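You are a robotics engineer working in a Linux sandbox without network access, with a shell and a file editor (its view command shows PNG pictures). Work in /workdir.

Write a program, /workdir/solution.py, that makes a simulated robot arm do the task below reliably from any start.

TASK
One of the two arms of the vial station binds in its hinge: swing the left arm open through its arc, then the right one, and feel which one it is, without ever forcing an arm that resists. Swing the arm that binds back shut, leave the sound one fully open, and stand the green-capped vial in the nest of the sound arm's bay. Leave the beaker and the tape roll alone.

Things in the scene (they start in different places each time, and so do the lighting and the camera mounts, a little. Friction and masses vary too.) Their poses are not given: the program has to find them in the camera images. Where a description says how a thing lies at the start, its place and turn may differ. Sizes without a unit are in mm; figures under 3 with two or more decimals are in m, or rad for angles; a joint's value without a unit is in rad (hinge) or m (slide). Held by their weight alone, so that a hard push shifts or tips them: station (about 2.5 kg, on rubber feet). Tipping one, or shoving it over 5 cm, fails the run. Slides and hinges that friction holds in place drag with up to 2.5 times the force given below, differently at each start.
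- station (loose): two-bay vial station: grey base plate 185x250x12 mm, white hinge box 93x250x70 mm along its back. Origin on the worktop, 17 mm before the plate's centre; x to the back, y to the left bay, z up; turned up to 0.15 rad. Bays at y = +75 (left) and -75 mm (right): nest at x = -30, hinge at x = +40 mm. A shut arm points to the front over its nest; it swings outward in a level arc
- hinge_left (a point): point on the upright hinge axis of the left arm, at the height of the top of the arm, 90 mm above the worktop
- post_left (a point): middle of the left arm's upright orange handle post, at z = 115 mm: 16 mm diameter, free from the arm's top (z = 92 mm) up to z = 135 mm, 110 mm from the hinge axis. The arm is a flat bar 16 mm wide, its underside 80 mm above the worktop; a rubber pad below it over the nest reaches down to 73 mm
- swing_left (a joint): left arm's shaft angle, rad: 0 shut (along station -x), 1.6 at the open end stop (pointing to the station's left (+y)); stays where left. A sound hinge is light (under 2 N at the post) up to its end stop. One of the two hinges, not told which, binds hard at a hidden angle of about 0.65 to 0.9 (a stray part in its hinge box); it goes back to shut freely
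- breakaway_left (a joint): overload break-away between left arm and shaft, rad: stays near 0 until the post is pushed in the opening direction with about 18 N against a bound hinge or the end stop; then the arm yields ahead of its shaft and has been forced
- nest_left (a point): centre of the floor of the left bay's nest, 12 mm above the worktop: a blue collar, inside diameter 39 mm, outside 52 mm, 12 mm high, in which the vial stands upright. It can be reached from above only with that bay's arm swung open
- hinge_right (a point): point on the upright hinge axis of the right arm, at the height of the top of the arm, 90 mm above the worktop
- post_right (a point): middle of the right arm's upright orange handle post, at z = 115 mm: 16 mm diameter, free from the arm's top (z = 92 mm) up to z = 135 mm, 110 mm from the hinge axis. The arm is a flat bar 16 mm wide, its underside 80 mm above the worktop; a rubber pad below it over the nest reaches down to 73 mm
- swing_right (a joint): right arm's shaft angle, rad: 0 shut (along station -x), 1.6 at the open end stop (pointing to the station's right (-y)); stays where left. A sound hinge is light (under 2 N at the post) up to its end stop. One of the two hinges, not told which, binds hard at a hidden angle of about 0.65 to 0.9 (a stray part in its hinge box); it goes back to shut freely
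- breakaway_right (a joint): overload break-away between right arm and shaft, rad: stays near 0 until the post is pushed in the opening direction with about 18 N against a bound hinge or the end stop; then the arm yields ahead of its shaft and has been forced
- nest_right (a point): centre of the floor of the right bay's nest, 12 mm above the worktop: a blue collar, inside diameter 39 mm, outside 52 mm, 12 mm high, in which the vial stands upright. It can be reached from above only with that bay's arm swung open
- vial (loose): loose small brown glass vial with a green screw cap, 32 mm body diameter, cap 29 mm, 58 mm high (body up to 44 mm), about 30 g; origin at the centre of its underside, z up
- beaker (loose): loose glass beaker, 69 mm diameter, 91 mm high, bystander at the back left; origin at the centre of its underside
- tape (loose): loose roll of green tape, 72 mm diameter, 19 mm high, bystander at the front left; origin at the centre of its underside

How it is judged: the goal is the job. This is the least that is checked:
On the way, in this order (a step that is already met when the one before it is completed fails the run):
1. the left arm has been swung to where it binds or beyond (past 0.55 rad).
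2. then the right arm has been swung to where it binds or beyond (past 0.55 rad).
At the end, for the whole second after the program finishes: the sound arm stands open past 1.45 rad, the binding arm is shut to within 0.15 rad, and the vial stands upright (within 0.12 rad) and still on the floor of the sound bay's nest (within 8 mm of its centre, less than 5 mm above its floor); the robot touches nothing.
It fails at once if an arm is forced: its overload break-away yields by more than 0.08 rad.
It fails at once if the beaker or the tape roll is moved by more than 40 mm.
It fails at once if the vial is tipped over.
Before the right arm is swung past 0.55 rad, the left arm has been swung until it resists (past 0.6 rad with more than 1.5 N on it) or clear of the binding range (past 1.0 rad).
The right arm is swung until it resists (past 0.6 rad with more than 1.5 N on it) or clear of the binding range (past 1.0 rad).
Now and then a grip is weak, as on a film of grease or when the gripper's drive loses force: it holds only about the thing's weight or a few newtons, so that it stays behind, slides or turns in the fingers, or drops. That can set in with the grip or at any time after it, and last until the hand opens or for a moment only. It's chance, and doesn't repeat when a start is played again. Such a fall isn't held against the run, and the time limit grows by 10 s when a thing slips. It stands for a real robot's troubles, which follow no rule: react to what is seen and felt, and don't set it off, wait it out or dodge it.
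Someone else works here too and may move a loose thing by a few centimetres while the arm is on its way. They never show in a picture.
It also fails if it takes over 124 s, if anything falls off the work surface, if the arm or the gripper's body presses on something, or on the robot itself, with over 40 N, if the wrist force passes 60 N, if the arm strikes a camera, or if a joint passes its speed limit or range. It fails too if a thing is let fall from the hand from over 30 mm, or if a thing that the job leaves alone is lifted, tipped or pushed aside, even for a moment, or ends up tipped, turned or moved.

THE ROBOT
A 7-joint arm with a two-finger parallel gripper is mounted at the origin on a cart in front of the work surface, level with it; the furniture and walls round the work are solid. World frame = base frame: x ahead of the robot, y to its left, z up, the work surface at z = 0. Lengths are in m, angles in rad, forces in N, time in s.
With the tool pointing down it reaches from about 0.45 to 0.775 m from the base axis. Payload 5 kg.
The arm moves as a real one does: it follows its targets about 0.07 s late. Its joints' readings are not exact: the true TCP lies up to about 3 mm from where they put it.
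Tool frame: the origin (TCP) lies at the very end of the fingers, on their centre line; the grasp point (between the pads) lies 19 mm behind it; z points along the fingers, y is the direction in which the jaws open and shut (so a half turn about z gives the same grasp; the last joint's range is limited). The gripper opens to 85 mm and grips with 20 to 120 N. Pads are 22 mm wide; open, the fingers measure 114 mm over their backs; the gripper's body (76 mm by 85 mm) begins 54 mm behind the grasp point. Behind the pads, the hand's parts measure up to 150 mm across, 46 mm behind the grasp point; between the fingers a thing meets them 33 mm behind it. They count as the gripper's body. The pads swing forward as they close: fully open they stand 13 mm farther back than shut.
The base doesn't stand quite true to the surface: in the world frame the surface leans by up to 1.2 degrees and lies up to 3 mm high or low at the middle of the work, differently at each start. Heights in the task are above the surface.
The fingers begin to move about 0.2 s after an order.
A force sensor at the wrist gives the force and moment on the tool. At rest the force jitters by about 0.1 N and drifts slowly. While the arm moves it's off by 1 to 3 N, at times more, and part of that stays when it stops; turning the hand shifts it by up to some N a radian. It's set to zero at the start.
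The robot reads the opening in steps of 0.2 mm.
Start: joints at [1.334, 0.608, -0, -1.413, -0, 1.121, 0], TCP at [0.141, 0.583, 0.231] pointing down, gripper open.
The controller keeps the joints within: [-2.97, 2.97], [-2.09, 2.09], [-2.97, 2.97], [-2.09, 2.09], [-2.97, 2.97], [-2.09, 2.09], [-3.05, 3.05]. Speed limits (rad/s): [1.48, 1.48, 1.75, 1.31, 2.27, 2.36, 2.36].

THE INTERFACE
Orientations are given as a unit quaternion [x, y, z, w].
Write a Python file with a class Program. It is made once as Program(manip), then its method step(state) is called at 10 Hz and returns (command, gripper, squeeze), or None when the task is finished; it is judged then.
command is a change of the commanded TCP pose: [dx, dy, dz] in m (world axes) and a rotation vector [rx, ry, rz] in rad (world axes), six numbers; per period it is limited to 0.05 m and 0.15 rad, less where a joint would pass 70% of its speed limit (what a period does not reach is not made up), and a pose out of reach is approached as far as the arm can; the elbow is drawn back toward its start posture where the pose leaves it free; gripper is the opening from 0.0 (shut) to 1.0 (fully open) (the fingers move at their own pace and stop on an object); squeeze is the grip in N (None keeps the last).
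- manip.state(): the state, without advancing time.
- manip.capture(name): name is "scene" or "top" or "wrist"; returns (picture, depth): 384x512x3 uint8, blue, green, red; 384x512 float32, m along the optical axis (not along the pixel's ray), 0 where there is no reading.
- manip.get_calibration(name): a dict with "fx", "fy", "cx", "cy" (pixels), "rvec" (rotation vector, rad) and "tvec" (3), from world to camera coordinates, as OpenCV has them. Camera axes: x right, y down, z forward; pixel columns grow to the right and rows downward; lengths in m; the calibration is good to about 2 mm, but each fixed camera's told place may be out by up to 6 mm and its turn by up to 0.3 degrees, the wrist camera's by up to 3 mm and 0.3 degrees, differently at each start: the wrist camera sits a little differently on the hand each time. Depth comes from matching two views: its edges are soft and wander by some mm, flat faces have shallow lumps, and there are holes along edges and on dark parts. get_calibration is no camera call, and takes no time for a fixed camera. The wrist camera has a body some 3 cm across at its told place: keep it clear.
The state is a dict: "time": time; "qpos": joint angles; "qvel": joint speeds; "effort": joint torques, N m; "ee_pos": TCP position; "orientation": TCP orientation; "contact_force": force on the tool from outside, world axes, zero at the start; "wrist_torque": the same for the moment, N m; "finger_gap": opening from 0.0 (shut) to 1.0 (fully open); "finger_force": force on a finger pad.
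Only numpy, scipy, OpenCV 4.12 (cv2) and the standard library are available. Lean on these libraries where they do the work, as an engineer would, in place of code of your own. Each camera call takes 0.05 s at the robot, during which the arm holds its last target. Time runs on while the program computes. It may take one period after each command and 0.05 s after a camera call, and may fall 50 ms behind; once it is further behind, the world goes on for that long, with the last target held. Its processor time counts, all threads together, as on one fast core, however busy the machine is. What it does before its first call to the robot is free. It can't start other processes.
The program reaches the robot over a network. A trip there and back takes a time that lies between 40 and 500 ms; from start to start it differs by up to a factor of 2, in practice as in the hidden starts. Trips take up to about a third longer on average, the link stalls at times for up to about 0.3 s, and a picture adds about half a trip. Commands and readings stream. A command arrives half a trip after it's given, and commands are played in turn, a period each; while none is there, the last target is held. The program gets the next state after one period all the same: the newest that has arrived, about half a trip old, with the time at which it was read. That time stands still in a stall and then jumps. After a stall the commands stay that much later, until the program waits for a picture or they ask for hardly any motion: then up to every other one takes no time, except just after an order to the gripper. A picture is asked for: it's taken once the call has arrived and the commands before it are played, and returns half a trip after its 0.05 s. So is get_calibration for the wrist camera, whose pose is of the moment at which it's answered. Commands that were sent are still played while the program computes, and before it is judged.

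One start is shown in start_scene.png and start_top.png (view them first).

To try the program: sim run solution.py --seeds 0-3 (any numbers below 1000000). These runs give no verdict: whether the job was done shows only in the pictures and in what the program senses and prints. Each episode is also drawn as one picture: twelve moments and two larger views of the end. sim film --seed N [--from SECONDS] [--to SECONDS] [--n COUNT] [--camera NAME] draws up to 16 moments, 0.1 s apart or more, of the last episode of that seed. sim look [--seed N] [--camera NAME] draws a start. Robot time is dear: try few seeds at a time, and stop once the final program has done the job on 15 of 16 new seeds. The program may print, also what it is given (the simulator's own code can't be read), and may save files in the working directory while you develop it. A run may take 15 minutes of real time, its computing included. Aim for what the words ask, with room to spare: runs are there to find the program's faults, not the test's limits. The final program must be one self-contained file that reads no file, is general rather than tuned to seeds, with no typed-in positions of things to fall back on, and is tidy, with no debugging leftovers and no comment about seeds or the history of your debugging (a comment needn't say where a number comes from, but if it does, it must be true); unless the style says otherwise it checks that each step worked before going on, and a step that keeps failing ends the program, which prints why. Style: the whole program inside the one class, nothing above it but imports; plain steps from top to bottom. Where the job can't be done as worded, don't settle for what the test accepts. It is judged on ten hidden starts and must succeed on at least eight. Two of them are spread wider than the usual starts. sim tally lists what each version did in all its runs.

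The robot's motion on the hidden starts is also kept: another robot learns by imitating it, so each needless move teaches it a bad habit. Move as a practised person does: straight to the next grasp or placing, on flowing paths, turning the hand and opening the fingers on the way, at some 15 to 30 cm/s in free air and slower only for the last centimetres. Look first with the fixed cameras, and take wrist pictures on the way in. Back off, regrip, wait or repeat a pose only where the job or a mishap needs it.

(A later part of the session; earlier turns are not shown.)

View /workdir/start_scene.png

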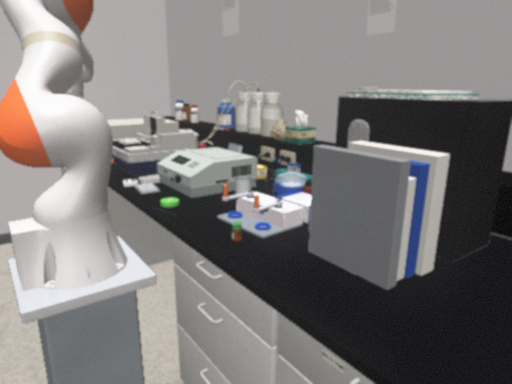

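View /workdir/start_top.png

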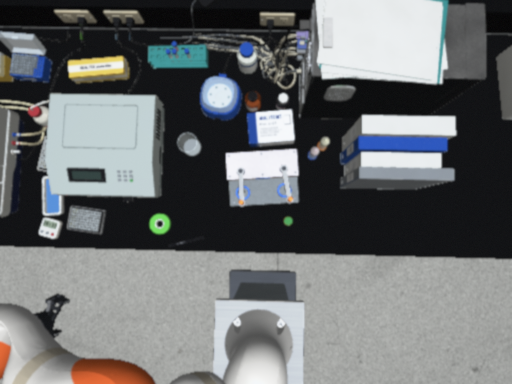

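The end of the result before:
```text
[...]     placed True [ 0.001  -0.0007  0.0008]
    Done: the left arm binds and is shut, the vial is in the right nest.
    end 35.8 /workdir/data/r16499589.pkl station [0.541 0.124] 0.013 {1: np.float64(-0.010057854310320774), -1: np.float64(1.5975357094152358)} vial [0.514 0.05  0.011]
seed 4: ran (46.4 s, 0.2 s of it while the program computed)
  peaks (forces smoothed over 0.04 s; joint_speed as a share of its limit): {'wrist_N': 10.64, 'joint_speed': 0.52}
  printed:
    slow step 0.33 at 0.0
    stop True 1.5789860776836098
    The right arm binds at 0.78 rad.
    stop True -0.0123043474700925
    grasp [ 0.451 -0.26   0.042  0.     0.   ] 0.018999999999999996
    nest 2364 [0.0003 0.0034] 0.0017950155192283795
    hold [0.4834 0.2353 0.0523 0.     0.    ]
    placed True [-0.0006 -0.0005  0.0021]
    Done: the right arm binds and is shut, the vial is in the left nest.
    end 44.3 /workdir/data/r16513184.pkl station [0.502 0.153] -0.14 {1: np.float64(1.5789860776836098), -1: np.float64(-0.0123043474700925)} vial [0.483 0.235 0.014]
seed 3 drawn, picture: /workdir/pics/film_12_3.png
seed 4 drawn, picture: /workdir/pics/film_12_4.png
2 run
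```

```bash
cd /workdir; cat > show.py <<'E'
import pickle,numpy as np,cv2,sys
rows=[]
for f in sys.argv[1:]:
    d=pickle.load(open(f,'rb'));A=[];B=[]
    for p in d['pics'][-3:]:
        z=np.nan_to_num(np.clip((p['P'][...,2]+.02)/.2*255,0,255)).astype('u1');z=cv2.applyColorMap(z,cv2.COLORMAP_JET);z[np.isnan(p['P'][...,2])]=0
        A.append(cv2.cvtColor(p['hsv'],cv2.COLOR_HSV2BGR));B.append(z)
    rows.append(np.hstack(A+[B[1]]))
cv2.imwrite('a.png',np.vstack(rows))
E
cat > log.py <<'E'
import pickle,numpy as np,sys
d=pickle.load(open(sys.argv[1],'rb'));a,b=float(sys.argv[2]),float(sys.argv[3]);prev=d['log'][0][1]
np.set_printoptions(suppress=True,linewidth=200)
for st,p,g,n in d['log']:
    v=np.linalg.norm(p[:3]-prev[:3])*1e4;prev=p
    if a<=st['time']<=b: print(f"{st['time']:.2f} v{v:4.0f}",p.round(3),f"z{st['ee_pos'][2]:.4f}",st['contact_force'].round(1),f"{st['finger_force']:.2f} {st['finger_gap']*85:.1f}",'/'.join(n.split('/')[-2:]))
E
python3 show.py data/r16499589.pkl data/r16513184.pkl; python3 log.py data/r16499589.pkl 3 40
```

View /workdir/a.png

View /workdir/pics/film_12_3.png

```text
3.07 v 131 [0.46  0.189 0.209 0.052 0.   ] z0.1968 [-0.8 -1.2  0.3] 0.00 30.0 try_arm/travel
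3.16 v  78 [0.465 0.182 0.208 0.033 0.   ] z0.1951 [-0.6 -0.  -0.8] 0.00 30.0 try_arm/travel
3.27 v  27 [0.467 0.18  0.208 0.026 0.   ] z0.1931 [ 0.6 -1.  -0.6] 0.00 30.0 try_arm/travel
3.36 v  24 [0.467 0.182 0.206 0.021 0.   ] z0.1916 [ 0.4 -1.7 -0.7] 0.00 30.0 try_arm/reach_in
3.89 v  70 [0.467 0.186 0.201 0.006 0.   ] z0.1890 [-0.1 -0.3 -0.3] 0.00 30.0 try_arm/reach_in
3.98 v 118 [ 0.468  0.194  0.192 -0.019  0.   ] z0.1890 [-0.2 -0.4 -0.3] 0.00 30.0 try_arm/reach_in
4.09 v 127 [ 0.469  0.202  0.182 -0.046  0.   ] z0.1884 [-0.3 -0.7  0.4] 0.00 30.0 try_arm/reach_in
4.18 v  93 [ 0.469  0.206  0.174 -0.06   0.   ] z0.1868 [ 0.1 -1.5  0.6] 0.00 30.0 try_arm/reach_in
4.28 v 135 [ 0.469  0.207  0.16  -0.064  0.   ] z0.1820 [ 0.2 -1.6  1. ] 0.00 30.0 try_arm/reach_in
4.38 v 131 [ 0.469  0.208  0.147 -0.065  0.   ] z0.1738 [-0.4 -1.3  0.3] 0.00 30.0 try_arm/reach_in
4.49 v  79 [ 0.469  0.208  0.139 -0.065  0.   ] z0.1639 [ 0.   0.9 -0.4] 0.00 30.0 try_arm/reach_in
4.59 v  55 [ 0.469  0.208  0.134 -0.065  0.   ] z0.1550 [0.5 0.3 1.6] 0.00 30.0 try_arm/reach_in
4.67 v  55 [ 0.469  0.208  0.128 -0.065  0.   ] z0.1447 [ 0.1 -0.1 -0.1] 0.00 30.0 try_arm/reach_in
4.78 v  54 [ 0.469  0.208  0.123 -0.065  0.   ] z0.1317 [-0.3 -0.6 -2.1] 0.00 30.0 try_arm/reach_in
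4.87 v  26 [ 0.469  0.208  0.12  -0.065  0.   ] z0.1230 [-0.  -0.  -1.2] 0.00 30.0 try_arm/reach_in
4.97 v  12 [ 0.469  0.209  0.12  -0.076  0.   ] z0.1161 [-0.4 -0.4 -0.5] 0.00 30.0 try_arm/push_arm
5.08 v  36 [ 0.47   0.212  0.12  -0.108  0.   ] z0.1105 [ 0.8 -1.  -0.2] 0.00 30.0 try_arm/push_arm
5.16 v  60 [ 0.471  0.218  0.12  -0.163  0.   ] z0.1060 [ 0.3 -0.8 -0.5] 0.00 30.0 try_arm/push_arm
5.28 v  84 [ 0.472  0.227  0.12  -0.239  0.   ] z0.1016 [ 0.  -1.  -1.4] 0.00 30.0 try_arm/push_arm
5.33 v 107 [ 0.475  0.237  0.12  -0.337  0.   ] z0.1012 [ 0.2 -1.  -0.5] 0.00 30.0 try_arm/push_arm
5.48 v 107 [ 0.479  0.247  0.12  -0.434  0.   ] z0.1011 [-0.3 -1.5 -0.1] 0.00 30.0 try_arm/push_arm
5.57 v  84 [ 0.483  0.254  0.12  -0.51   0.   ] z0.1011 [ 0.1 -2.6  0.2] 0.69 30.0 try_arm/push_arm
5.69 v  60 [ 0.486  0.259  0.12  -0.565  0.   ] z0.1011 [-1.9 -2.4  1.6] 0.81 30.0 try_arm/push_arm
5.78 v  36 [ 0.488  0.262  0.12  -0.597  0.   ] z0.1011 [-1.6 -2.5  1. ] 0.81 30.0 try_arm/push_arm
5.83 v  12 [ 0.489  0.263  0.12  -0.609  0.   ] z0.1011 [-1.6 -2.1  1. ] 0.81 30.0 try_arm/push_arm
5.99 v   0 [ 0.489  0.263  0.12  -0.609  0.   ] z0.1011 [-0.9 -1.2  1.1] 0.70 30.0 try_arm/push_arm
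6.07 v   0 [ 0.489  0.263  0.12  -0.609  0.   ] z0.1011 [-0.4 -2.5  1.3] 0.68 30.0 try_arm/push_arm
6.17 v   7 [ 0.489  0.264  0.12  -0.615  0.   ] z0.1011 [-0.2 -2.4  1. ] 0.63 30.0 try_arm/push_arm
6.28 v   7 [ 0.49   0.265  0.12  -0.621  0.   ] z0.1011 [-0.1 -1.9  0.7] 0.60 30.0 try_arm/push_arm
6.39 v   7 [ 0.49   0.265  0.12  -0.628  0.   ] z0.1011 [-0.1 -2.1  0.6] 0.56 30.0 try_arm/push_arm
6.49 v   7 [ 0.491  0.266  0.12  -0.634  0.   ] z0.1011 [-0.2 -2.3  0.7] 0.56 30.0 try_arm/push_arm
6.58 v   7 [ 0.491  0.266  0.12  -0.641  0.   ] z0.1011 [-0.4 -1.9  1. ] 0.60 30.0 try_arm/push_arm
6.67 v   7 [ 0.491  0.267  0.12  -0.647  0.   ] z0.1011 [-0.4 -1.9  1.1] 0.60 30.0 try_arm/push_arm
6.77 v   7 [ 0.492  0.267  0.12  -0.654  0.   ] z0.1011 [-0.3 -1.8  1.2] 0.60 30.0 try_arm/push_arm
6.88 v   7 [ 0.492  0.268  0.12  -0.66   0.   ] z0.1011 [-0.6 -2.1  0.7] 0.60 30.0 try_arm/push_arm
6.95 v   7 [ 0.493  0.269  0.12  -0.666  0.   ] z0.1011 [-0.7 -2.   0.7] 0.60 30.0 try_arm/push_arm
7.05 v   7 [ 0.493  0.269  0.12  -0.673  0.   ] z0.1011 [-0.4 -2.2  1. ] 0.61 30.0 try_arm/push_arm
7.16 v   7 [ 0.494  0.27   0.12  -0.679  0.   ] z0.1011 [-0.5 -2.3  0.9] 0.61 30.0 try_arm/push_arm
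7.27 v   7 [ 0.494  0.27   0.12  -0.686  0.   ] z0.1011 [-0.5 -2.2  0.8] 0.61 30.0 try_arm/push_arm
7.32 v   6 [ 0.494  0.271  0.12  -0.691  0.   ] z0.1011 [-0.7 -2.2  0.8] 0.61 30.0 try_arm/push_arm
7.47 v   7 [ 0.495  0.271  0.12  -0.698  0.   ] z0.1011 [-0.6 -2.   0.8] 0.61 30.0 try_arm/push_arm
7.58 v   7 [ 0.495  0.272  0.12  -0.704  0.   ] z0.1011 [-0.4 -2.3  0.8] 0.61 30.0 try_arm/push_arm
7.67 v   7 [ 0.496  0.272  0.12  -0.711  0.   ] z0.1011 [-0.5 -2.2  1. ] 0.61 30.0 try_arm/push_arm
7.78 v   7 [ 0.496  0.273  0.12  -0.717  0.   ] z0.1011 [-0.7 -2.4  0.7] 0.60 30.0 try_arm/push_arm
7.86 v   7 [ 0.497  0.273  0.12  -0.723  0.   ] z0.1011 [-0.7 -2.3  0.9] 0.61 30.0 try_arm/push_arm
7.92 v   7 [ 0.497  0.274  0.12  -0.729  0.   ] z0.1011 [-0.7 -2.2  1.1] 0.61 30.0 try_arm/push_arm
8.07 v   7 [ 0.498  0.274  0.12  -0.736  0.   ] z0.1011 [-0.5 -2.2  1. ] 0.62 30.0 try_arm/push_arm
8.13 v   7 [ 0.498  0.275  0.12  -0.742  0.   ] z0.1011 [-0.9 -2.5  0.9] 0.64 30.0 try_arm/push_arm
8.26 v   7 [ 0.499  0.275  0.12  -0.749  0.   ] z0.1011 [-1. -2.  1.] 0.64 30.0 try_arm/push_arm
8.39 v   7 [ 0.499  0.276  0.12  -0.755  0.   ] z0.1011 [-0.8 -2.6  1.1] 0.64 30.0 try_arm/push_arm
8.49 v   7 [ 0.5    0.277  0.12  -0.762  0.   ] z0.1011 [-0.7 -2.3  0.8] 0.66 30.0 try_arm/push_arm
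8.59 v   7 [ 0.5    0.277  0.12  -0.768  0.   ] z0.1011 [-0.6 -2.2  0.9] 0.70 30.0 try_arm/push_arm
8.69 v   7 [ 0.5    0.278  0.12  -0.774  0.   ] z0.1011 [-0.7 -2.1  1.1] 0.69 30.0 try_arm/push_arm
8.76 v   7 [ 0.501  0.278  0.12  -0.781  0.   ] z0.1011 [-0.7 -2.   0.9] 0.68 30.0 try_arm/push_arm
8.88 v   7 [ 0.501  0.279  0.12  -0.787  0.   ] z0.1011 [-0.8 -2.4  0.9] 0.68 30.0 try_arm/push_arm
8.98 v   7 [ 0.502  0.279  0.12  -0.794  0.   ] z0.1011 [-0.2 -2.4  1. ] 0.67 30.0 try_arm/push_arm
9.09 v   7 [ 0.502  0.279  0.12  -0.8    0.   ] z0.1011 [-0.9 -2.7  1.3] 0.98 30.0 try_arm/push_arm
9.18 v   1 [ 0.503  0.28   0.12  -0.801  0.   ] z0.1011 [-1.4 -3.7  1.7] 1.43 30.0 try_arm/push_arm
9.26 v  14 [ 0.502  0.279  0.12  -0.789  0.   ] z0.1011 [-2.2 -4.4  2.4] 1.86 30.0 try_arm/push_arm
9.39 v  39 [ 0.499  0.276  0.12  -0.753  0.   ] z0.1011 [-3.2 -5.9  2.9] 2.72 30.0 try_arm/push_arm
9.49 v  66 [ 0.495  0.271  0.12  -0.693  0.   ] z0.1011 [-3.7 -6.9  4. ] 3.39 30.0 try_arm/push_arm
9.57 v  92 [ 0.489  0.264  0.12  -0.61   0.   ] z0.1010 [-4.  -7.3  4.4] 3.63 30.0 try_arm/push_arm
9.66 v 115 [ 0.483  0.254  0.12  -0.505  0.   ] z0.1011 [-2.1 -4.7  3.4] 2.13 30.0 try_arm/push_arm
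9.78 v 119 [ 0.478  0.243  0.12  -0.396  0.   ] z0.1011 [-0.  -0.3 -0.2] 0.00 30.0 try_arm/push_arm
9.88 v 119 [ 0.474  0.232  0.12  -0.288  0.   ] z0.1011 [ 0.6 -0.8  0.1] 0.00 30.0 try_arm/push_arm
9.97 v 115 [ 0.471  0.221  0.12  -0.183  0.   ] z0.1011 [ 0.1 -0.8 -1. ] 0.00 30.0 try_arm/push_arm
10.06 v  92 [ 0.47   0.211  0.12  -0.099  0.   ] z0.1011 [ 0.1  2.4 -1.9] 0.85 30.0 try_arm/push_arm
10.16 v  66 [ 0.469  0.205  0.12  -0.039  0.   ] z0.1010 [-0.3  1.4 -2.1] 0.86 30.0 try_arm/push_arm
10.29 v  39 [ 0.469  0.201  0.12  -0.004  0.   ] z0.1011 [-0.4  0.2 -1.2] 0.81 30.0 try_arm/push_arm
10.38 v  14 [0.469 0.2   0.12  0.009 0.   ] z0.1011 [-0.5  2.  -2. ] 0.81 30.0 try_arm/push_arm
10.48 v   0 [0.469 0.2   0.12  0.009 0.   ] z0.1011 [-0.8  0.8 -2.2] 0.74 30.0 try_arm/push_arm
10.55 v   0 [0.469 0.2   0.12  0.009 0.   ] z0.1011 [-0.1  0.7 -1.7] 0.70 30.0 try_arm/push_arm
10.62 v   0 [0.469 0.2   0.12  0.009 0.   ] z0.1011 [ 0.1 -0.5 -2.5] 0.66 30.0 try_arm/push_arm
10.78 v   7 [0.469 0.199 0.12  0.015 0.   ] z0.1011 [ 0.4  0.6 -1.4] 0.58 30.0 try_arm/push_arm
10.88 v   7 [0.469 0.198 0.12  0.021 0.   ] z0.1011 [ 0.6  0.6 -1. ] 0.57 30.0 try_arm/push_arm
10.99 v   7 [0.469 0.198 0.12  0.028 0.   ] z0.1011 [ 0.6  0.6 -0.9] 0.53 30.0 try_arm/push_arm
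11.08 v   7 [0.469 0.197 0.12  0.034 0.   ] z0.1011 [ 0.8  0.7 -1. ] 0.52 30.0 try_arm/push_arm
11.19 v   7 [0.469 0.196 0.12  0.041 0.   ] z0.1011 [ 0.7  1.  -0.9] 0.57 30.0 try_arm/push_arm
11.29 v   7 [0.469 0.195 0.12  0.047 0.   ] z0.1011 [ 0.5  0.6 -1.2] 0.56 30.0 try_arm/push_arm
11.39 v   7 [0.469 0.195 0.12  0.054 0.   ] z0.1011 [ 0.7  0.6 -1.1] 0.57 30.0 try_arm/push_arm
11.46 v   7 [0.469 0.194 0.12  0.06  0.   ] z0.1011 [ 0.5  0.7 -1.3] 0.57 30.0 try_arm/push_arm
11.57 v   7 [0.469 0.193 0.12  0.066 0.   ] z0.1011 [ 0.5  0.9 -1. ] 0.57 30.0 try_arm/push_arm
11.67 v   7 [0.469 0.193 0.12  0.073 0.   ] z0.1011 [ 0.7  0.7 -1.1] 0.57 30.0 try_arm/push_arm
11.76 v   7 [0.469 0.192 0.12  0.079 0.   ] z0.1011 [ 0.7  0.7 -1.3] 0.57 30.0 try_arm/push_arm
11.86 v   7 [0.47  0.191 0.12  0.086 0.   ] z0.1011 [ 0.8  0.8 -1.4] 0.57 30.0 try_arm/push_arm
11.96 v   7 [0.47  0.19  0.12  0.092 0.   ] z0.1011 [ 0.9  1.  -1.4] 0.57 30.0 try_arm/push_arm
12.08 v   7 [0.47  0.19  0.12  0.098 0.   ] z0.1011 [ 0.7  0.7 -1.1] 0.57 30.0 try_arm/push_arm
12.19 v   7 [0.47  0.189 0.12  0.105 0.   ] z0.1011 [ 0.8  0.7 -1. ] 0.57 30.0 try_arm/push_arm
12.26 v  15 [0.47  0.191 0.12  0.091 0.   ] z0.1011 [ 1.   4.4 -1.5] 2.36 30.0 try_arm/travel
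12.35 v  40 [0.469 0.195 0.12  0.055 0.   ] z0.1012 [ 0.5  7.6 -2.2] 3.83 30.0 try_arm/travel
12.45 v  73 [0.469 0.198 0.127 0.027 0.   ] z0.1011 [-0.4  7.7 -1.8] 4.14 30.0 try_arm/travel
12.57 v 152 [0.469 0.199 0.142 0.016 0.   ] z0.1011 [-1.2  8.4 -1.5] 4.38 30.0 try_arm/travel
12.68 v 195 [0.469 0.198 0.161 0.015 0.   ] z0.1011 [-1.8  4.  -1.1] 2.34 30.0 try_arm/travel
12.79 v 146 [0.469 0.191 0.174 0.014 0.   ] z0.1012 [ 0.3 -0.6 -0.4] 0.00 30.0 try_arm/travel
12.86 v 133 [0.469 0.179 0.18  0.013 0.   ] z0.1031 [-0.3 -0.4 -1.7] 0.00 30.0 try_arm/travel
12.96 v 186 [0.469 0.16  0.184 0.012 0.   ] z0.1117 [ 0.5 -0.2 -1.6] 0.00 30.0 try_arm/travel
13.07 v 244 [0.469 0.137 0.189 0.01  0.   ] z0.1293 [ 0.2 -0.5 -0.7] 0.00 30.0 try_arm/travel
13.18 v 256 [0.47  0.112 0.195 0.008 0.   ] z0.1475 [0.4 0.1 0. ] 0.00 30.0 try_arm/travel
13.29 v 209 [0.47  0.091 0.199 0.007 0.   ] z0.1584 [-0.6 -0.5  0.1] 0.00 30.0 try_arm/travel
13.36 v 149 [0.47  0.077 0.202 0.006 0.   ] z0.1617 [0.2 0.3 0.8] 0.00 30.0 try_arm/travel
13.45 v  89 [0.47  0.068 0.204 0.005 0.   ] z0.1657 [ 0.3  0.5 -0.3] 0.00 30.0 try_arm/travel
13.57 v  31 [0.47  0.065 0.205 0.005 0.   ] z0.1719 [-0.8 -0.7 -1.8] 0.00 30.0 try_arm/travel
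13.69 v  24 [0.47  0.063 0.203 0.011 0.   ] z0.1783 [-0.6 -1.4 -0.1] 0.00 30.0 try_arm/reach_in
14.17 v  69 [0.47  0.059 0.198 0.027 0.   ] z0.1861 [-0.1 -0.3 -0.4] 0.00 30.0 try_arm/reach_in
14.32 v 116 [0.471 0.051 0.19  0.054 0.   ] z0.1861 [-0.1 -0.4 -0.3] 0.00 30.0 try_arm/reach_in
14.41 v 111 [0.472 0.044 0.181 0.079 0.   ] z0.1857 [ 0.1 -0.2  0. ] 0.00 30.0 try_arm/reach_in
14.53 v  83 [0.472 0.04  0.174 0.091 0.   ] z0.1835 [-0.   0.9  0.7] 0.00 30.0 try_arm/reach_in
14.63 v 130 [0.472 0.039 0.161 0.095 0.   ] z0.1777 [-0.2 -0.   0.4] 0.00 30.0 try_arm/reach_in
14.72 v 130 [0.472 0.039 0.148 0.096 0.   ] z0.1700 [-0.4 -0.6  0.2] 0.00 30.0 try_arm/reach_in
14.82 v  79 [0.472 0.039 0.14  0.096 0.   ] z0.1620 [-0.1 -1.6 -0.2] 0.00 30.0 try_arm/reach_in
14.92 v  56 [0.472 0.039 0.135 0.096 0.   ] z0.1543 [-0.1 -1.8  0.8] 0.00 30.0 try_arm/reach_in
14.93 v  56 [0.472 0.039 0.129 0.096 0.   ] z0.1525 [-0.5 -1.3  1.1] 0.00 30.0 try_arm/reach_in
14.93 v  54 [0.472 0.039 0.124 0.096 0.   ] z0.1525 [-0.5 -1.3  1.1] 0.00 30.0 try_arm/reach_in
15.23 v  26 [0.472 0.039 0.121 0.096 0.   ] z0.1221 [-0.6 -0.9 -2.4] 0.00 30.0 try_arm/reach_in
15.33 v  15 [0.472 0.037 0.121 0.11  0.   ] z0.1198 [ 0.2 -0.5  0.6] 0.00 30.0 try_arm/push_arm
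15.41 v  43 [0.473 0.033 0.121 0.149 0.   ] z0.1161 [ 0.2 -0.3 -0.2] 0.00 30.0 try_arm/push_arm
15.50 v  72 [0.474 0.026 0.121 0.214 0.   ] z0.1110 [ 0.4 -0.3 -0.1] 0.00 30.0 try_arm/push_arm
15.63 v 101 [0.477 0.016 0.121 0.306 0.   ] z0.1044 [ 0.5 -0.4 -0.4] 0.00 30.0 try_arm/push_arm
15.71 v 122 [0.481 0.005 0.121 0.417 0.   ] z0.1024 [ 0.5 -0.  -1.1] 0.00 30.0 try_arm/push_arm
15.82 v 101 [ 0.486 -0.004  0.121  0.508  0.   ] z0.1020 [-0.  -0.1 -0.5] 0.00 30.0 try_arm/push_arm
15.92 v  72 [ 0.489 -0.01   0.121  0.574  0.   ] z0.1020 [-0.2  1.8 -0.6] 0.68 30.0 try_arm/push_arm
15.97 v  43 [ 0.492 -0.014  0.121  0.613  0.   ] z0.1020 [ 0.4  0.3 -0.8] 0.57 30.0 try_arm/push_arm
16.12 v  15 [ 0.493 -0.015  0.121  0.626  0.   ] z0.1020 [-0.3  1.2 -1.4] 0.58 30.0 try_arm/push_arm
16.23 v   0 [ 0.493 -0.015  0.121  0.626  0.   ] z0.1020 [1.5 0.  0.8] 0.55 30.0 try_arm/push_arm
16.31 v   0 [ 0.493 -0.015  0.121  0.626  0.   ] z0.1020 [ 0.8 -0.1  0.3] 0.52 30.0 try_arm/push_arm
16.43 v   0 [ 0.493 -0.015  0.121  0.626  0.   ] z0.1020 [-0.1  0.5  0.1] 0.49 30.0 try_arm/push_arm
16.53 v   8 [ 0.493 -0.016  0.121  0.634  0.   ] z0.1020 [ 0.3  0.4 -0.2] 0.46 30.0 try_arm/push_arm
16.62 v   8 [ 0.493 -0.016  0.121  0.641  0.   ] z0.1020 [ 0.2  0.9 -0. ] 0.45 30.0 try_arm/push_arm
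16.73 v   8 [ 0.494 -0.017  0.121  0.648  0.   ] z0.1020 [-0.   0.9 -0.4] 0.41 30.0 try_arm/push_arm
16.83 v   8 [ 0.494 -0.018  0.121  0.655  0.   ] z0.1020 [-0.1  0.6 -0.3] 0.31 30.0 try_arm/push_arm
16.93 v   4 [ 0.495 -0.018  0.121  0.659  0.   ] z0.1020 [-0.3  1.4 -0.2] 0.46 30.0 try_arm/push_arm
17.03 v   8 [ 0.495 -0.019  0.121  0.666  0.   ] z0.1020 [-0.1  0.9  0.1] 0.47 30.0 try_arm/push_arm
17.12 v   7 [ 0.496 -0.019  0.121  0.673  0.   ] z0.1020 [-0.1  0.7 -0.1] 0.48 30.0 try_arm/push_arm
17.23 v   8 [ 0.496 -0.02   0.121  0.68   0.   ] z0.1020 [ 0.2  0.8 -0.1] 0.47 30.0 try_arm/push_arm
17.32 v   7 [ 0.497 -0.02   0.121  0.686  0.   ] z0.1020 [ 0.3  0.7 -0.1] 0.45 30.0 try_arm/push_arm
17.43 v   6 [ 0.497 -0.021  0.121  0.692  0.   ] z0.1020 [-0.1  1.1 -0.2] 0.45 30.0 try_arm/push_arm
17.52 v   6 [ 0.497 -0.021  0.121  0.698  0.   ] z0.1020 [ 0.1  1.1 -0.4] 0.46 30.0 try_arm/push_arm
17.62 v   8 [ 0.498 -0.022  0.121  0.705  0.   ] z0.1020 [-0.   0.9 -0.3] 0.45 30.0 try_arm/push_arm
17.71 v   7 [ 0.498 -0.022  0.121  0.711  0.   ] z0.1020 [0.4 1.2 0.1] 0.45 30.0 try_arm/push_arm
17.83 v   8 [ 0.499 -0.023  0.121  0.718  0.   ] z0.1020 [ 0.   1.2 -0. ] 0.46 30.0 try_arm/push_arm
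17.91 v   5 [ 0.499 -0.023  0.121  0.723  0.   ] z0.1020 [-0.2  1.1 -0.2] 0.45 30.0 try_arm/push_arm
18.03 v   8 [ 0.5   -0.024  0.121  0.73   0.   ] z0.1020 [-0.   0.7  0.1] 0.45 30.0 try_arm/push_arm
18.12 v   7 [ 0.5   -0.025  0.121  0.736  0.   ] z0.1020 [0.  0.7 0.1] 0.45 30.0 try_arm/push_arm
18.22 v   7 [ 0.501 -0.025  0.121  0.742  0.   ] z0.1020 [0.4 0.6 0.1] 0.45 30.0 try_arm/push_arm
18.28 v   5 [ 0.501 -0.025  0.121  0.747  0.   ] z0.1020 [0.4 0.9 0. ] 0.45 30.0 try_arm/push_arm
18.41 v   8 [ 0.501 -0.026  0.121  0.754  0.   ] z0.1020 [0.  0.8 0.1] 0.45 30.0 try_arm/push_arm
18.53 v   8 [ 0.502 -0.027  0.121  0.761  0.   ] z0.1020 [ 0.4  0.9 -0. ] 0.45 30.0 try_arm/push_arm
18.60 v   6 [ 0.502 -0.027  0.121  0.766  0.   ] z0.1020 [0.1 1.1 0. ] 0.46 30.0 try_arm/push_arm
18.73 v   8 [ 0.503 -0.028  0.121  0.774  0.   ] z0.1020 [ 0.1  1.2 -0.1] 0.45 30.0 try_arm/push_arm
18.83 v   7 [ 0.503 -0.028  0.121  0.78   0.   ] z0.1020 [ 0.2  1.  -0. ] 0.45 30.0 try_arm/push_arm
18.93 v   7 [ 0.504 -0.029  0.121  0.786  0.   ] z0.1020 [-0.   1.   0.3] 0.46 30.0 try_arm/push_arm
19.00 v   6 [ 0.504 -0.029  0.121  0.791  0.   ] z0.1020 [-0.1  0.9  0. ] 0.46 30.0 try_arm/push_arm
19.12 v   7 [ 0.505 -0.029  0.121  0.798  0.   ] z0.1020 [-0.2  1.1 -0. ] 0.45 30.0 try_arm/push_arm
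< truncated lines 154-162 >
...9 -0.034  0.121  0.855  0.   ] z0.1020 [-0.4  1.3  0.1] 0.45 30.0 try_arm/push_arm
20.13 v   8 [ 0.51  -0.034  0.121  0.862  0.   ] z0.1020 [-0.3  0.8 -0.1] 0.46 30.0 try_arm/push_arm
20.23 v   7 [ 0.511 -0.035  0.121  0.868  0.   ] z0.1020 [-0.3  1.1  0.1] 0.45 30.0 try_arm/push_arm
20.27 v   2 [ 0.511 -0.035  0.121  0.87   0.   ] z0.1020 [-0.4  0.9  0. ] 0.45 30.0 try_arm/push_arm
20.43 v   8 [ 0.511 -0.035  0.121  0.877  0.   ] z0.1020 [-0.5  0.9 -0.1] 0.46 30.0 try_arm/push_arm
20.53 v   8 [ 0.512 -0.036  0.121  0.884  0.   ] z0.1020 [-0.2  0.9  0.1] 0.46 30.0 try_arm/push_arm
20.63 v   8 [ 0.513 -0.036  0.121  0.892  0.   ] z0.1020 [-0.1  1.  -0.1] 0.45 30.0 try_arm/push_arm
20.72 v   7 [ 0.513 -0.037  0.121  0.898  0.   ] z0.1020 [-0.5  0.9  0.2] 0.45 30.0 try_arm/push_arm
20.83 v   5 [ 0.514 -0.037  0.121  0.903  0.   ] z0.1020 [-0.3  1.  -0. ] 0.45 30.0 try_arm/push_arm
20.91 v   6 [ 0.514 -0.037  0.121  0.908  0.   ] z0.1020 [-0.1  1.   0.2] 0.46 30.0 try_arm/push_arm
21.02 v   8 [ 0.515 -0.038  0.121  0.915  0.   ] z0.1020 [-0.4  1.3 -0.2] 0.46 30.0 try_arm/push_arm
21.13 v   8 [ 0.515 -0.038  0.121  0.922  0.   ] z0.1020 [-0.1  1.1  0.3] 0.46 30.0 try_arm/push_arm
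21.20 v   6 [ 0.516 -0.039  0.121  0.928  0.   ] z0.1020 [0.1 1.  0.2] 0.45 30.0 try_arm/push_arm
21.31 v   6 [ 0.516 -0.039  0.121  0.934  0.   ] z0.1020 [-0.2  1.   0.2] 0.45 30.0 try_arm/push_arm
21.41 v   6 [ 0.517 -0.039  0.121  0.939  0.   ] z0.1020 [-0.1  1.   0. ] 0.45 30.0 try_arm/push_arm
21.52 v   8 [ 0.517 -0.04   0.121  0.946  0.   ] z0.1020 [-0.3  0.8  0.2] 0.47 30.0 try_arm/push_arm
21.62 v   8 [ 0.518 -0.04   0.121  0.953  0.   ] z0.1020 [-0.5  0.7  0.1] 0.46 30.0 try_arm/push_arm
21.70 v   6 [ 0.518 -0.041  0.121  0.959  0.   ] z0.1020 [-0.1  1.   0.5] 0.46 30.0 try_arm/push_arm
21.82 v   7 [ 0.519 -0.041  0.121  0.965  0.   ] z0.1020 [-0.2  0.9  0.5] 0.45 30.0 try_arm/push_arm
21.93 v   7 [ 0.52  -0.042  0.121  0.972  0.   ] z0.1020 [-0.4  1.   0.5] 0.46 30.0 try_arm/push_arm
22.02 v   6 [ 0.52  -0.042  0.121  0.978  0.   ] z0.1020 [-0.3  1.2 -0.1] 0.46 30.0 try_arm/push_arm
22.11 v   7 [ 0.521 -0.042  0.121  0.984  0.   ] z0.1020 [-0.1  0.7  0. ] 0.45 30.0 try_arm/push_arm
22.23 v   8 [ 0.521 -0.043  0.121  0.991  0.   ] z0.1020 [-0.4  0.9  0.3] 0.46 30.0 try_arm/push_arm
22.29 v   4 [ 0.522 -0.043  0.121  0.995  0.   ] z0.1020 [-0.4  1.1  0.5] 0.46 30.0 try_arm/push_arm
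22.37 v   5 [ 0.522 -0.043  0.121  1.     0.   ] z0.1020 [-0.4  1.3  0.4] 0.46 30.0 try_arm/push_arm
22.53 v   8 [ 0.523 -0.044  0.121  1.007  0.   ] z0.1020 [-0.2  0.8  0.3] 0.46 30.0 try_arm/push_arm
22.63 v   8 [ 0.524 -0.044  0.121  1.014  0.   ] z0.1020 [-0.4  0.9  0.4] 0.46 30.0 try_arm/push_arm
22.73 v   8 [ 0.524 -0.045  0.121  1.021  0.   ] z0.1020 [-0.2  1.   0.5] 0.45 30.0 try_arm/push_arm
22.79 v   4 [ 0.525 -0.045  0.121  1.025  0.   ] z0.1020 [-0.2  1.2  0.2] 0.46 30.0 try_arm/push_arm
22.93 v   8 [ 0.525 -0.045  0.121  1.032  0.   ] z0.1020 [-0.2  1.1  0.4] 0.45 30.0 try_arm/push_arm
23.03 v   8 [ 0.526 -0.046  0.121  1.039  0.   ] z0.1020 [-0.1  0.7  0.3] 0.47 30.0 try_arm/push_arm
23.13 v   8 [ 0.527 -0.046  0.121  1.046  0.   ] z0.1020 [-0.4  0.9  0.3] 0.47 30.0 try_arm/push_arm
23.23 v   7 [ 0.527 -0.046  0.121  1.053  0.   ] z0.1020 [-0.1  1.3  0.4] 0.46 30.0 try_arm/push_arm
23.33 v   5 [ 0.528 -0.047  0.121  1.058  0.   ] z0.1020 [-0.   0.8  0.2] 0.45 30.0 try_arm/push_arm
23.43 v   7 [ 0.528 -0.047  0.121  1.064  0.   ] z0.1020 [-0.2  0.9  0. ] 0.46 30.0 try_arm/push_arm
23.48 v   4 [ 0.529 -0.047  0.121  1.068  0.   ] z0.1020 [-0.3  1.2  0.2] 0.46 30.0 try_arm/push_arm
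23.63 v   8 [ 0.529 -0.047  0.121  1.075  0.   ] z0.1020 [-0.3  0.9  0.5] 0.46 30.0 try_arm/push_arm
23.71 v   8 [ 0.53  -0.048  0.121  1.083  0.   ] z0.1020 [-0.5  0.9  0.4] 0.46 30.0 try_arm/push_arm
23.79 v   6 [ 0.531 -0.048  0.121  1.088  0.   ] z0.1020 [-0.6  1.2  0.2] 0.46 30.0 try_arm/push_arm
23.88 v   6 [ 0.531 -0.048  0.121  1.093  0.   ] z0.1020 [-0.5  1.2  0.5] 0.46 30.0 try_arm/push_arm
24.03 v   8 [ 0.532 -0.049  0.121  1.101  0.   ] z0.1020 [-0.3  1.2  0.2] 0.45 30.0 try_arm/push_arm
24.10 v   5 [ 0.532 -0.049  0.121  1.105  0.   ] z0.1020 [-0.4  1.1  0.2] 0.46 30.0 try_arm/push_arm
24.21 v  14 [ 0.534 -0.05   0.121  1.118  0.   ] z0.1020 [-0.4  1.   0.3] 0.46 30.0 try_arm/push_arm
24.32 v  41 [ 0.537 -0.051  0.121  1.156  0.   ] z0.1020 [-0.6  1.2  0.3] 0.46 30.0 try_arm/push_arm
24.42 v  69 [ 0.544 -0.054  0.121  1.219  0.   ] z0.1020 [-0.7  1.1  0.2] 0.46 30.0 try_arm/push_arm
24.49 v  97 [ 0.553 -0.057  0.121  1.307  0.   ] z0.1020 [-0.6  0.9  0.6] 0.46 30.0 try_arm/push_arm
24.59 v 118 [ 0.565 -0.059  0.121  1.414  0.   ] z0.1020 [-0.6  1.1  0.6] 0.46 30.0 try_arm/push_arm
24.68 v  97 [ 0.574 -0.06   0.121  1.503  0.   ] z0.1020 [-0.5  0.8  0.3] 0.46 30.0 try_arm/push_arm
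24.81 v  69 [ 0.581 -0.061  0.121  1.566  0.   ] z0.1020 [-1.5  1.3  0.4] 0.52 30.0 try_arm/push_arm
24.91 v  41 [ 0.585 -0.061  0.121  1.603  0.   ] z0.1020 [-1.7  1.   0.6] 0.56 30.0 try_arm/push_arm
24.99 v  14 [ 0.587 -0.061  0.121  1.616  0.   ] z0.1020 [-1.8  1.8  0.7] 0.58 30.0 try_arm/push_arm
25.12 v   0 [ 0.587 -0.061  0.121  1.616  0.   ] z0.1020 [-0.6  1.1 -0.4] 0.57 30.0 try_arm/push_arm
25.18 v   0 [ 0.587 -0.061  0.121  1.616  0.   ] z0.1020 [0.6 0.7 0.9] 0.55 30.0 try_arm/push_arm
25.32 v   0 [ 0.587 -0.061  0.121  1.616  0.   ] z0.1020 [-0.4  0.6  1. ] 0.51 30.0 try_arm/push_arm
25.43 v   8 [ 0.587 -0.061  0.121  1.624  0.   ] z0.1020 [-0.8  1.   0.8] 0.48 30.0 try_arm/push_arm
25.53 v   8 [ 0.588 -0.061  0.121  1.631  0.   ] z0.1020 [-0.8  0.6  0. ] 0.46 30.0 try_arm/push_arm
25.62 v   8 [ 0.589 -0.06   0.121  1.638  0.   ] z0.1020 [-1.1  0.6  0.1] 0.44 30.0 try_arm/push_arm
25.73 v   8 [ 0.59  -0.06   0.121  1.645  0.   ] z0.1020 [-1.   0.5 -0.2] 0.34 30.0 try_arm/push_arm
25.81 v   3 [ 0.59  -0.06   0.121  1.648  0.   ] z0.1020 [-1.3  0.8 -0.1] 0.46 30.0 try_arm/push_arm
25.92 v   7 [ 0.591 -0.06   0.121  1.655  0.   ] z0.1020 [-1.1  0.7  0.1] 0.46 30.0 try_arm/push_arm
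26.02 v   8 [ 0.592 -0.06   0.121  1.662  0.   ] z0.1020 [-1.1  0.8 -0.3] 0.46 30.0 try_arm/push_arm
26.11 v   7 [ 0.592 -0.06   0.121  1.669  0.   ] z0.1020 [-1.3  1.1  0. ] 0.46 30.0 try_arm/push_arm
26.23 v   8 [ 0.593 -0.06   0.121  1.676  0.   ] z0.1020 [-1.1  1.   0.2] 0.45 30.0 try_arm/push_arm
26.32 v   4 [ 0.594 -0.06   0.121  1.68   0.   ] z0.1020 [-1.   0.6  0. ] 0.46 30.0 try_arm/push_arm
26.41 v   6 [ 0.594 -0.06   0.121  1.685  0.   ] z0.1020 [-0.9  0.6  0.3] 0.46 30.0 try_arm/push_arm
26.52 v   8 [ 0.595 -0.06   0.121  1.693  0.   ] z0.1020 [-1.3  0.7 -0. ] 0.46 30.0 try_arm/push_arm
26.62 v   8 [ 0.596 -0.06   0.121  1.7    0.   ] z0.1020 [-1.2  0.6  0.1] 0.46 30.0 try_arm/push_arm
26.72 v  14 [ 0.594 -0.06   0.121  1.687  0.   ] z0.1020 [-3.4  0.9  0.8] 1.60 30.0 pick_vial/travel
26.79 v  38 [ 0.591 -0.06   0.121  1.653  0.   ] z0.1019 [-5.5  0.7  1.5] 2.54 30.0 pick_vial/travel
26.93 v  63 [ 0.588 -0.061  0.127  1.624  0.   ] z0.1019 [-8.4  1.1  2.8] 3.96 30.0 pick_vial/travel
27.01 v 139 [ 0.586 -0.061  0.14   1.611  0.   ] z0.1019 [-8.   1.1  2.9] 3.86 30.0 pick_vial/travel
27.12 v 170 [ 0.586 -0.061  0.157  1.61   0.001] z0.1019 [-6.9  1.   3. ] 3.39 30.0 pick_vial/travel
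27.22 v 119 [ 0.584 -0.066  0.168  1.61   0.005] z0.1019 [ 0.6  0.1 -0.6] 0.00 30.0 pick_vial/travel
27.32 v 109 [ 0.58  -0.076  0.171  1.609  0.013] z0.1029 [-0.6  0.2 -1.9] 0.00 30.0 pick_vial/travel
27.43 v 162 [ 0.574 -0.091  0.167  1.608  0.026] z0.1101 [-0.8 -0.1 -2.7] 0.00 30.0 pick_vial/travel
27.52 v 217 [ 0.566 -0.11   0.161  1.607  0.043] z0.1227 [-0.3  0.1 -2.4] 0.00 30.0 pick_vial/travel
27.60 v 244 [ 0.557 -0.132  0.155  1.606  0.061] z0.1349 [1.1 0.8 1. ] 0.00 30.0 pick_vial/travel
27.73 v 244 [ 0.549 -0.154  0.148  1.605  0.08 ] z0.1489 [0.6 0.9 1.5] 0.00 30.0 pick_vial/travel
27.83 v 244 [ 0.54  -0.176  0.142  1.603  0.099] z0.1508 [0.6 1.1 1.1] 0.00 30.0 pick_vial/travel
27.89 v 237 [ 0.532 -0.197  0.136  1.602  0.117] z0.1490 [ 0.7  1.5 -0. ] 0.00 33.5 pick_vial/travel
28.02 v 190 [ 0.525 -0.214  0.131  1.601  0.131] z0.1417 [-0.2  0.9 -0.8] 0.00 53.1 pick_vial/travel
28.12 v 135 [ 0.52  -0.226  0.127  1.601  0.142] z0.1353 [ 0.4 -0.4 -0.7] 0.00 62.0 pick_vial/travel
28.19 v  81 [ 0.517 -0.233  0.125  1.6    0.148] z0.1310 [ 0.5 -0.5 -0.8] 0.00 62.0 pick_vial/travel
28.31 v  28 [ 0.516 -0.236  0.124  1.6    0.15 ] z0.1235 [-0.5  0.4 -0.6] 0.00 62.0 pick_vial/travel
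28.43 v  27 [ 0.515 -0.235  0.122  1.6    0.15 ] z0.1160 [ 0.1 -0.6 -0.2] 0.00 62.0 pick_vial/reach_in
29.02 v  77 [ 0.513 -0.231  0.116  1.6    0.15 ] z0.1053 [ 0.   0.2 -0.4] 0.00 62.0 pick_vial/reach_in
29.12 v 129 [ 0.509 -0.224  0.105  1.6    0.15 ] z0.1053 [ 0.   0.1 -0.4] 0.00 62.0 pick_vial/reach_in
29.25 v 121 [ 0.506 -0.218  0.096  1.6    0.15 ] z0.1051 [0.3 0.  0.5] 0.00 62.0 pick_vial/reach_in
29.33 v  86 [ 0.504 -0.215  0.088  1.6    0.15 ] z0.1037 [-0.2 -0.2 -0.1] 0.00 62.0 pick_vial/reach_in
29.47 v 130 [ 0.504 -0.216  0.075  1.6    0.15 ] z0.0972 [ 0.3 -0.6  0.9] 0.00 62.0 pick_vial/reach_in
29.57 v 131 [ 0.504 -0.218  0.062  1.6    0.15 ] z0.0868 [-0.3  0.7 -0.5] 0.00 62.0 pick_vial/reach_in
29.68 v  79 [ 0.504 -0.219  0.054  1.6    0.15 ] z0.0771 [-0.3  1.3 -0.9] 0.00 62.0 pick_vial/reach_in
29.74 v  56 [ 0.504 -0.22   0.048  1.6    0.15 ] z0.0715 [-0.6  1.1  0.6] 0.00 62.0 pick_vial/reach_in
29.88 v  56 [ 0.504 -0.221  0.043  1.6    0.15 ] z0.0559 [ 0.1 -0.2  0. ] 0.00 62.0 pick_vial/reach_in
29.98 v  54 [ 0.504 -0.221  0.037  1.6    0.15 ] z0.0436 [-0.4 -0.3 -1.1] 0.00 62.0 pick_vial/reach_in
30.05 v  26 [ 0.504 -0.222  0.035  1.6    0.15 ] z0.0371 [ 0.2  0.1 -0.8] 0.00 62.0 pick_vial/reach_in
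30.18 v   0 [ 0.504 -0.222  0.035  1.6    0.15 ] z0.0295 [ 0.  -0.2  0.2] 0.00 62.0 pick_vial/wait
30.25 v   0 [ 0.504 -0.222  0.035  1.6    0.15 ] z0.0254 [-0.4 -0.  -0. ] 0.00 62.0 pick_vial/wait
30.34 v   0 [ 0.504 -0.222  0.035  1.6    0.15 ] z0.0205 [-0.  -0.4 -0.6] 0.00 62.0 pick_vial/wait
30.43 v   0 [ 0.504 -0.222  0.035  1.6    0.15 ] z0.0171 [ 0.5 -0.5 -0.7] 0.00 62.0 pick_vial/wait
30.51 v   0 [ 0.504 -0.222  0.035  1.6    0.15 ] z0.0161 [-0.2 -0.1 -0.7] 0.00 62.0 pick_vial/wait
30.68 v   0 [ 0.504 -0.222  0.035  1.6    0.15 ] z0.0160 [-0.2  0.  -0.4] 0.00 55.0 pick_vial/wait
30.72 v   0 [ 0.504 -0.222  0.035  1.6    0.15 ] z0.0160 [-0.3  0.  -0.4] 0.00 49.0 pick_vial/wait
30.87 v  30 [ 0.504 -0.221  0.038  1.6    0.15 ] z0.0161 [-1.2  0.6  4.8] 25.85 30.5 move_vial/place_vial
30.93 v  87 [ 0.504 -0.22   0.046  1.6    0.15 ] z0.0161 [-0.9  0.2  4. ] 25.66 30.5 move_vial/place_vial
31.07 v 114 [ 0.504 -0.216  0.057  1.587  0.15 ] z0.0161 [-0.9  0.2  3.9] 25.66 30.5 move_vial/place_vial
31.18 v 127 [ 0.505 -0.206  0.064  1.538  0.15 ] z0.0162 [-0.4  0.   2.3] 25.59 30.5 move_vial/place_vial
31.25 v 158 [ 0.506 -0.191  0.07   1.462  0.15 ] z0.0173 [-0.5  0.2 -0.9] 25.22 30.5 move_vial/place_vial
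31.38 v 179 [ 0.507 -0.174  0.073  1.371  0.15 ] z0.0246 [ 0.7 -0.4 -1.6] 25.22 30.5 move_vial/place_vial
31.47 v 179 [ 0.508 -0.156  0.077  1.28   0.15 ] z0.0336 [ 0.  -0.  -1.1] 25.22 30.5 move_vial/place_vial
31.57 v 179 [ 0.509 -0.139  0.081  1.188  0.15 ] z0.0425 [ 0.2 -0.8  0.1] 25.21 30.5 move_vial/place_vial
31.67 v 179 [ 0.51  -0.121  0.084  1.097  0.15 ] z0.0487 [0.2 0.1 0.2] 25.23 30.5 move_vial/place_vial
31.77 v 179 [ 0.511 -0.104  0.088  1.005  0.15 ] z0.0530 [ 0.3 -1.5 -0.8] 25.23 30.5 move_vial/place_vial
31.88 v 179 [ 0.513 -0.086  0.091  0.914  0.15 ] z0.0570 [-0.1  0.4 -1.8] 25.22 30.5 move_vial/place_vial
31.94 v 179 [ 0.514 -0.069  0.095  0.822  0.15 ] z0.0593 [-0.1 -0.7 -1.4] 25.22 30.5 move_vial/place_vial
32.08 v 179 [ 0.515 -0.051  0.098  0.731  0.15 ] z0.0641 [ 0.  -0.7 -0.5] 25.22 30.5 move_vial/place_vial
32.15 v 179 [ 0.516 -0.034  0.102  0.639  0.15 ] z0.0668 [-0.2 -0.1 -0.6] 25.22 30.5 move_vial/place_vial
32.27 v 179 [ 0.517 -0.016  0.106  0.548  0.15 ] z0.0710 [ 0.8 -0.2 -0.3] 25.22 30.5 move_vial/place_vial
32.38 v 179 [0.519 0.001 0.109 0.456 0.15 ] z0.0748 [-0.8 -0.7 -0.4] 25.21 30.5 move_vial/place_vial
32.46 v 176 [0.52  0.019 0.113 0.366 0.15 ] z0.0778 [-0.1 -0.6 -0.3] 25.21 30.5 move_vial/place_vial
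32.58 v 142 [0.521 0.033 0.116 0.294 0.15 ] z0.0820 [ 1.2 -1.  -1.1] 25.21 30.5 move_vial/place_vial
32.66 v 102 [0.521 0.043 0.118 0.242 0.15 ] z0.0850 [ 0.8 -0.6 -0.3] 25.21 30.5 move_vial/place_vial
32.77 v  60 [0.522 0.048 0.119 0.211 0.15 ] z0.0889 [ 0.2 -0.1 -0.4] 25.21 30.5 move_vial/place_vial
32.83 v  21 [0.522 0.05  0.119 0.2   0.15 ] z0.0912 [-0.5  0.2 -0.1] 25.21 30.5 move_vial/place_vial
32.96 v  31 [0.521 0.051 0.116 0.2   0.15 ] z0.0953 [ 0.3 -1.2 -0.7] 25.21 30.5 place_vial/follow
33.50 v  89 [0.519 0.051 0.108 0.2   0.15 ] z0.1004 [ 0.1 -0.8 -0.6] 25.21 30.5 place_vial/follow
33.62 v 149 [0.516 0.051 0.093 0.2   0.15 ] z0.1004 [ 0.  -0.6 -0.7] 25.21 30.5 place_vial/follow
33.71 v 149 [0.514 0.051 0.078 0.2   0.15 ] z0.0999 [ 0.5 -0.3  0.1] 25.21 30.5 place_vial/follow
33.79 v  89 [0.513 0.051 0.069 0.2   0.15 ] z0.0973 [ 0.7 -0.4  0.9] 25.22 30.5 place_vial/follow
33.88 v  31 [0.513 0.051 0.066 0.2   0.15 ] z0.0909 [0.2 0.1 1.6] 25.22 30.5 place_vial/follow
34.02 v  26 [0.513 0.051 0.064 0.2   0.15 ] z0.0719 [ 0.  -1.2 -0.1] 25.22 30.5 place_vial/follow
34.08 v  54 [0.513 0.051 0.058 0.2   0.15 ] z0.0635 [ 0.1 -0.9 -2.3] 25.22 30.5 place_vial/follow
34.21 v  54 [0.513 0.051 0.053 0.2   0.15 ] z0.0511 [ 0.4 -0.5 -1.6] 25.21 30.5 place_vial/follow
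34.27 v  26 [0.513 0.051 0.05  0.2   0.15 ] z0.0487 [ 0.2 -0.4 -1. ] 25.21 30.5 place_vial/follow
34.42 v   0 [0.513 0.051 0.05  0.2   0.15 ] z0.0446 [ 0.1 -0.3 -0.1] 25.21 30.5 let_go/wait
34.50 v   0 [0.513 0.051 0.05  0.2   0.15 ] z0.0405 [ 0.1 -0.3 -0.5] 25.21 30.5 let_go/wait
34.58 v   0 [0.513 0.051 0.05  0.2   0.15 ] z0.0360 [ 0.2 -0.7 -1.2] 25.21 30.5 let_go/wait
34.69 v   0 [0.513 0.051 0.05  0.2   0.15 ] z0.0322 [ 0.2 -0.7 -1.5] 25.21 30.5 let_go/wait
34.81 v   0 [0.513 0.051 0.05  0.2   0.15 ] z0.0314 [ 0.3 -0.4 -0.5] 25.21 30.5 let_go/wait
34.89 v   0 [0.513 0.051 0.05  0.2   0.15 ] z0.0315 [ 0.3 -0.3 -0.4] 25.22 30.5 let_go/wait
35.02 v  26 [0.514 0.051 0.053 0.2   0.15 ] z0.0315 [ 0.2 -0.5 -0. ] 0.00 47.5 place_vial/follow
35.12 v  74 [0.515 0.051 0.06  0.2   0.15 ] z0.0315 [ 0.3 -0.6 -0.1] 0.00 49.9 place_vial/follow
35.21 v 125 [0.517 0.052 0.073 0.2   0.15 ] z0.0315 [ 0.2 -0.6 -0.2] 0.00 49.9 place_vial/follow
35.26 v 175 [0.519 0.052 0.09  0.2   0.15 ] z0.0315 [ 0.2 -0.5 -0.2] 0.00 49.9 place_vial/follow
35.41 v 175 [0.522 0.053 0.107 0.2   0.15 ] z0.0330 [ 0.3 -0.2 -0.5] 0.00 49.9 place_vial/follow
35.51 v 125 [0.524 0.053 0.119 0.2   0.15 ] z0.0382 [-0.3 -0.5 -0.9] 0.00 49.9 place_vial/follow
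35.59 v  74 [0.525 0.053 0.127 0.2   0.15 ] z0.0464 [ 0.  -0.5 -0.6] 0.00 49.9 place_vial/follow
35.68 v  26 [0.525 0.053 0.129 0.2   0.15 ] z0.0594 [ 1.  -0.3 -0.5] 0.00 49.9 place_vial/follow
35.81 v   0 [0.525 0.053 0.129 0.2   0.15 ] z0.0809 [ 0.4 -0.7  0.2] 0.00 49.9
```

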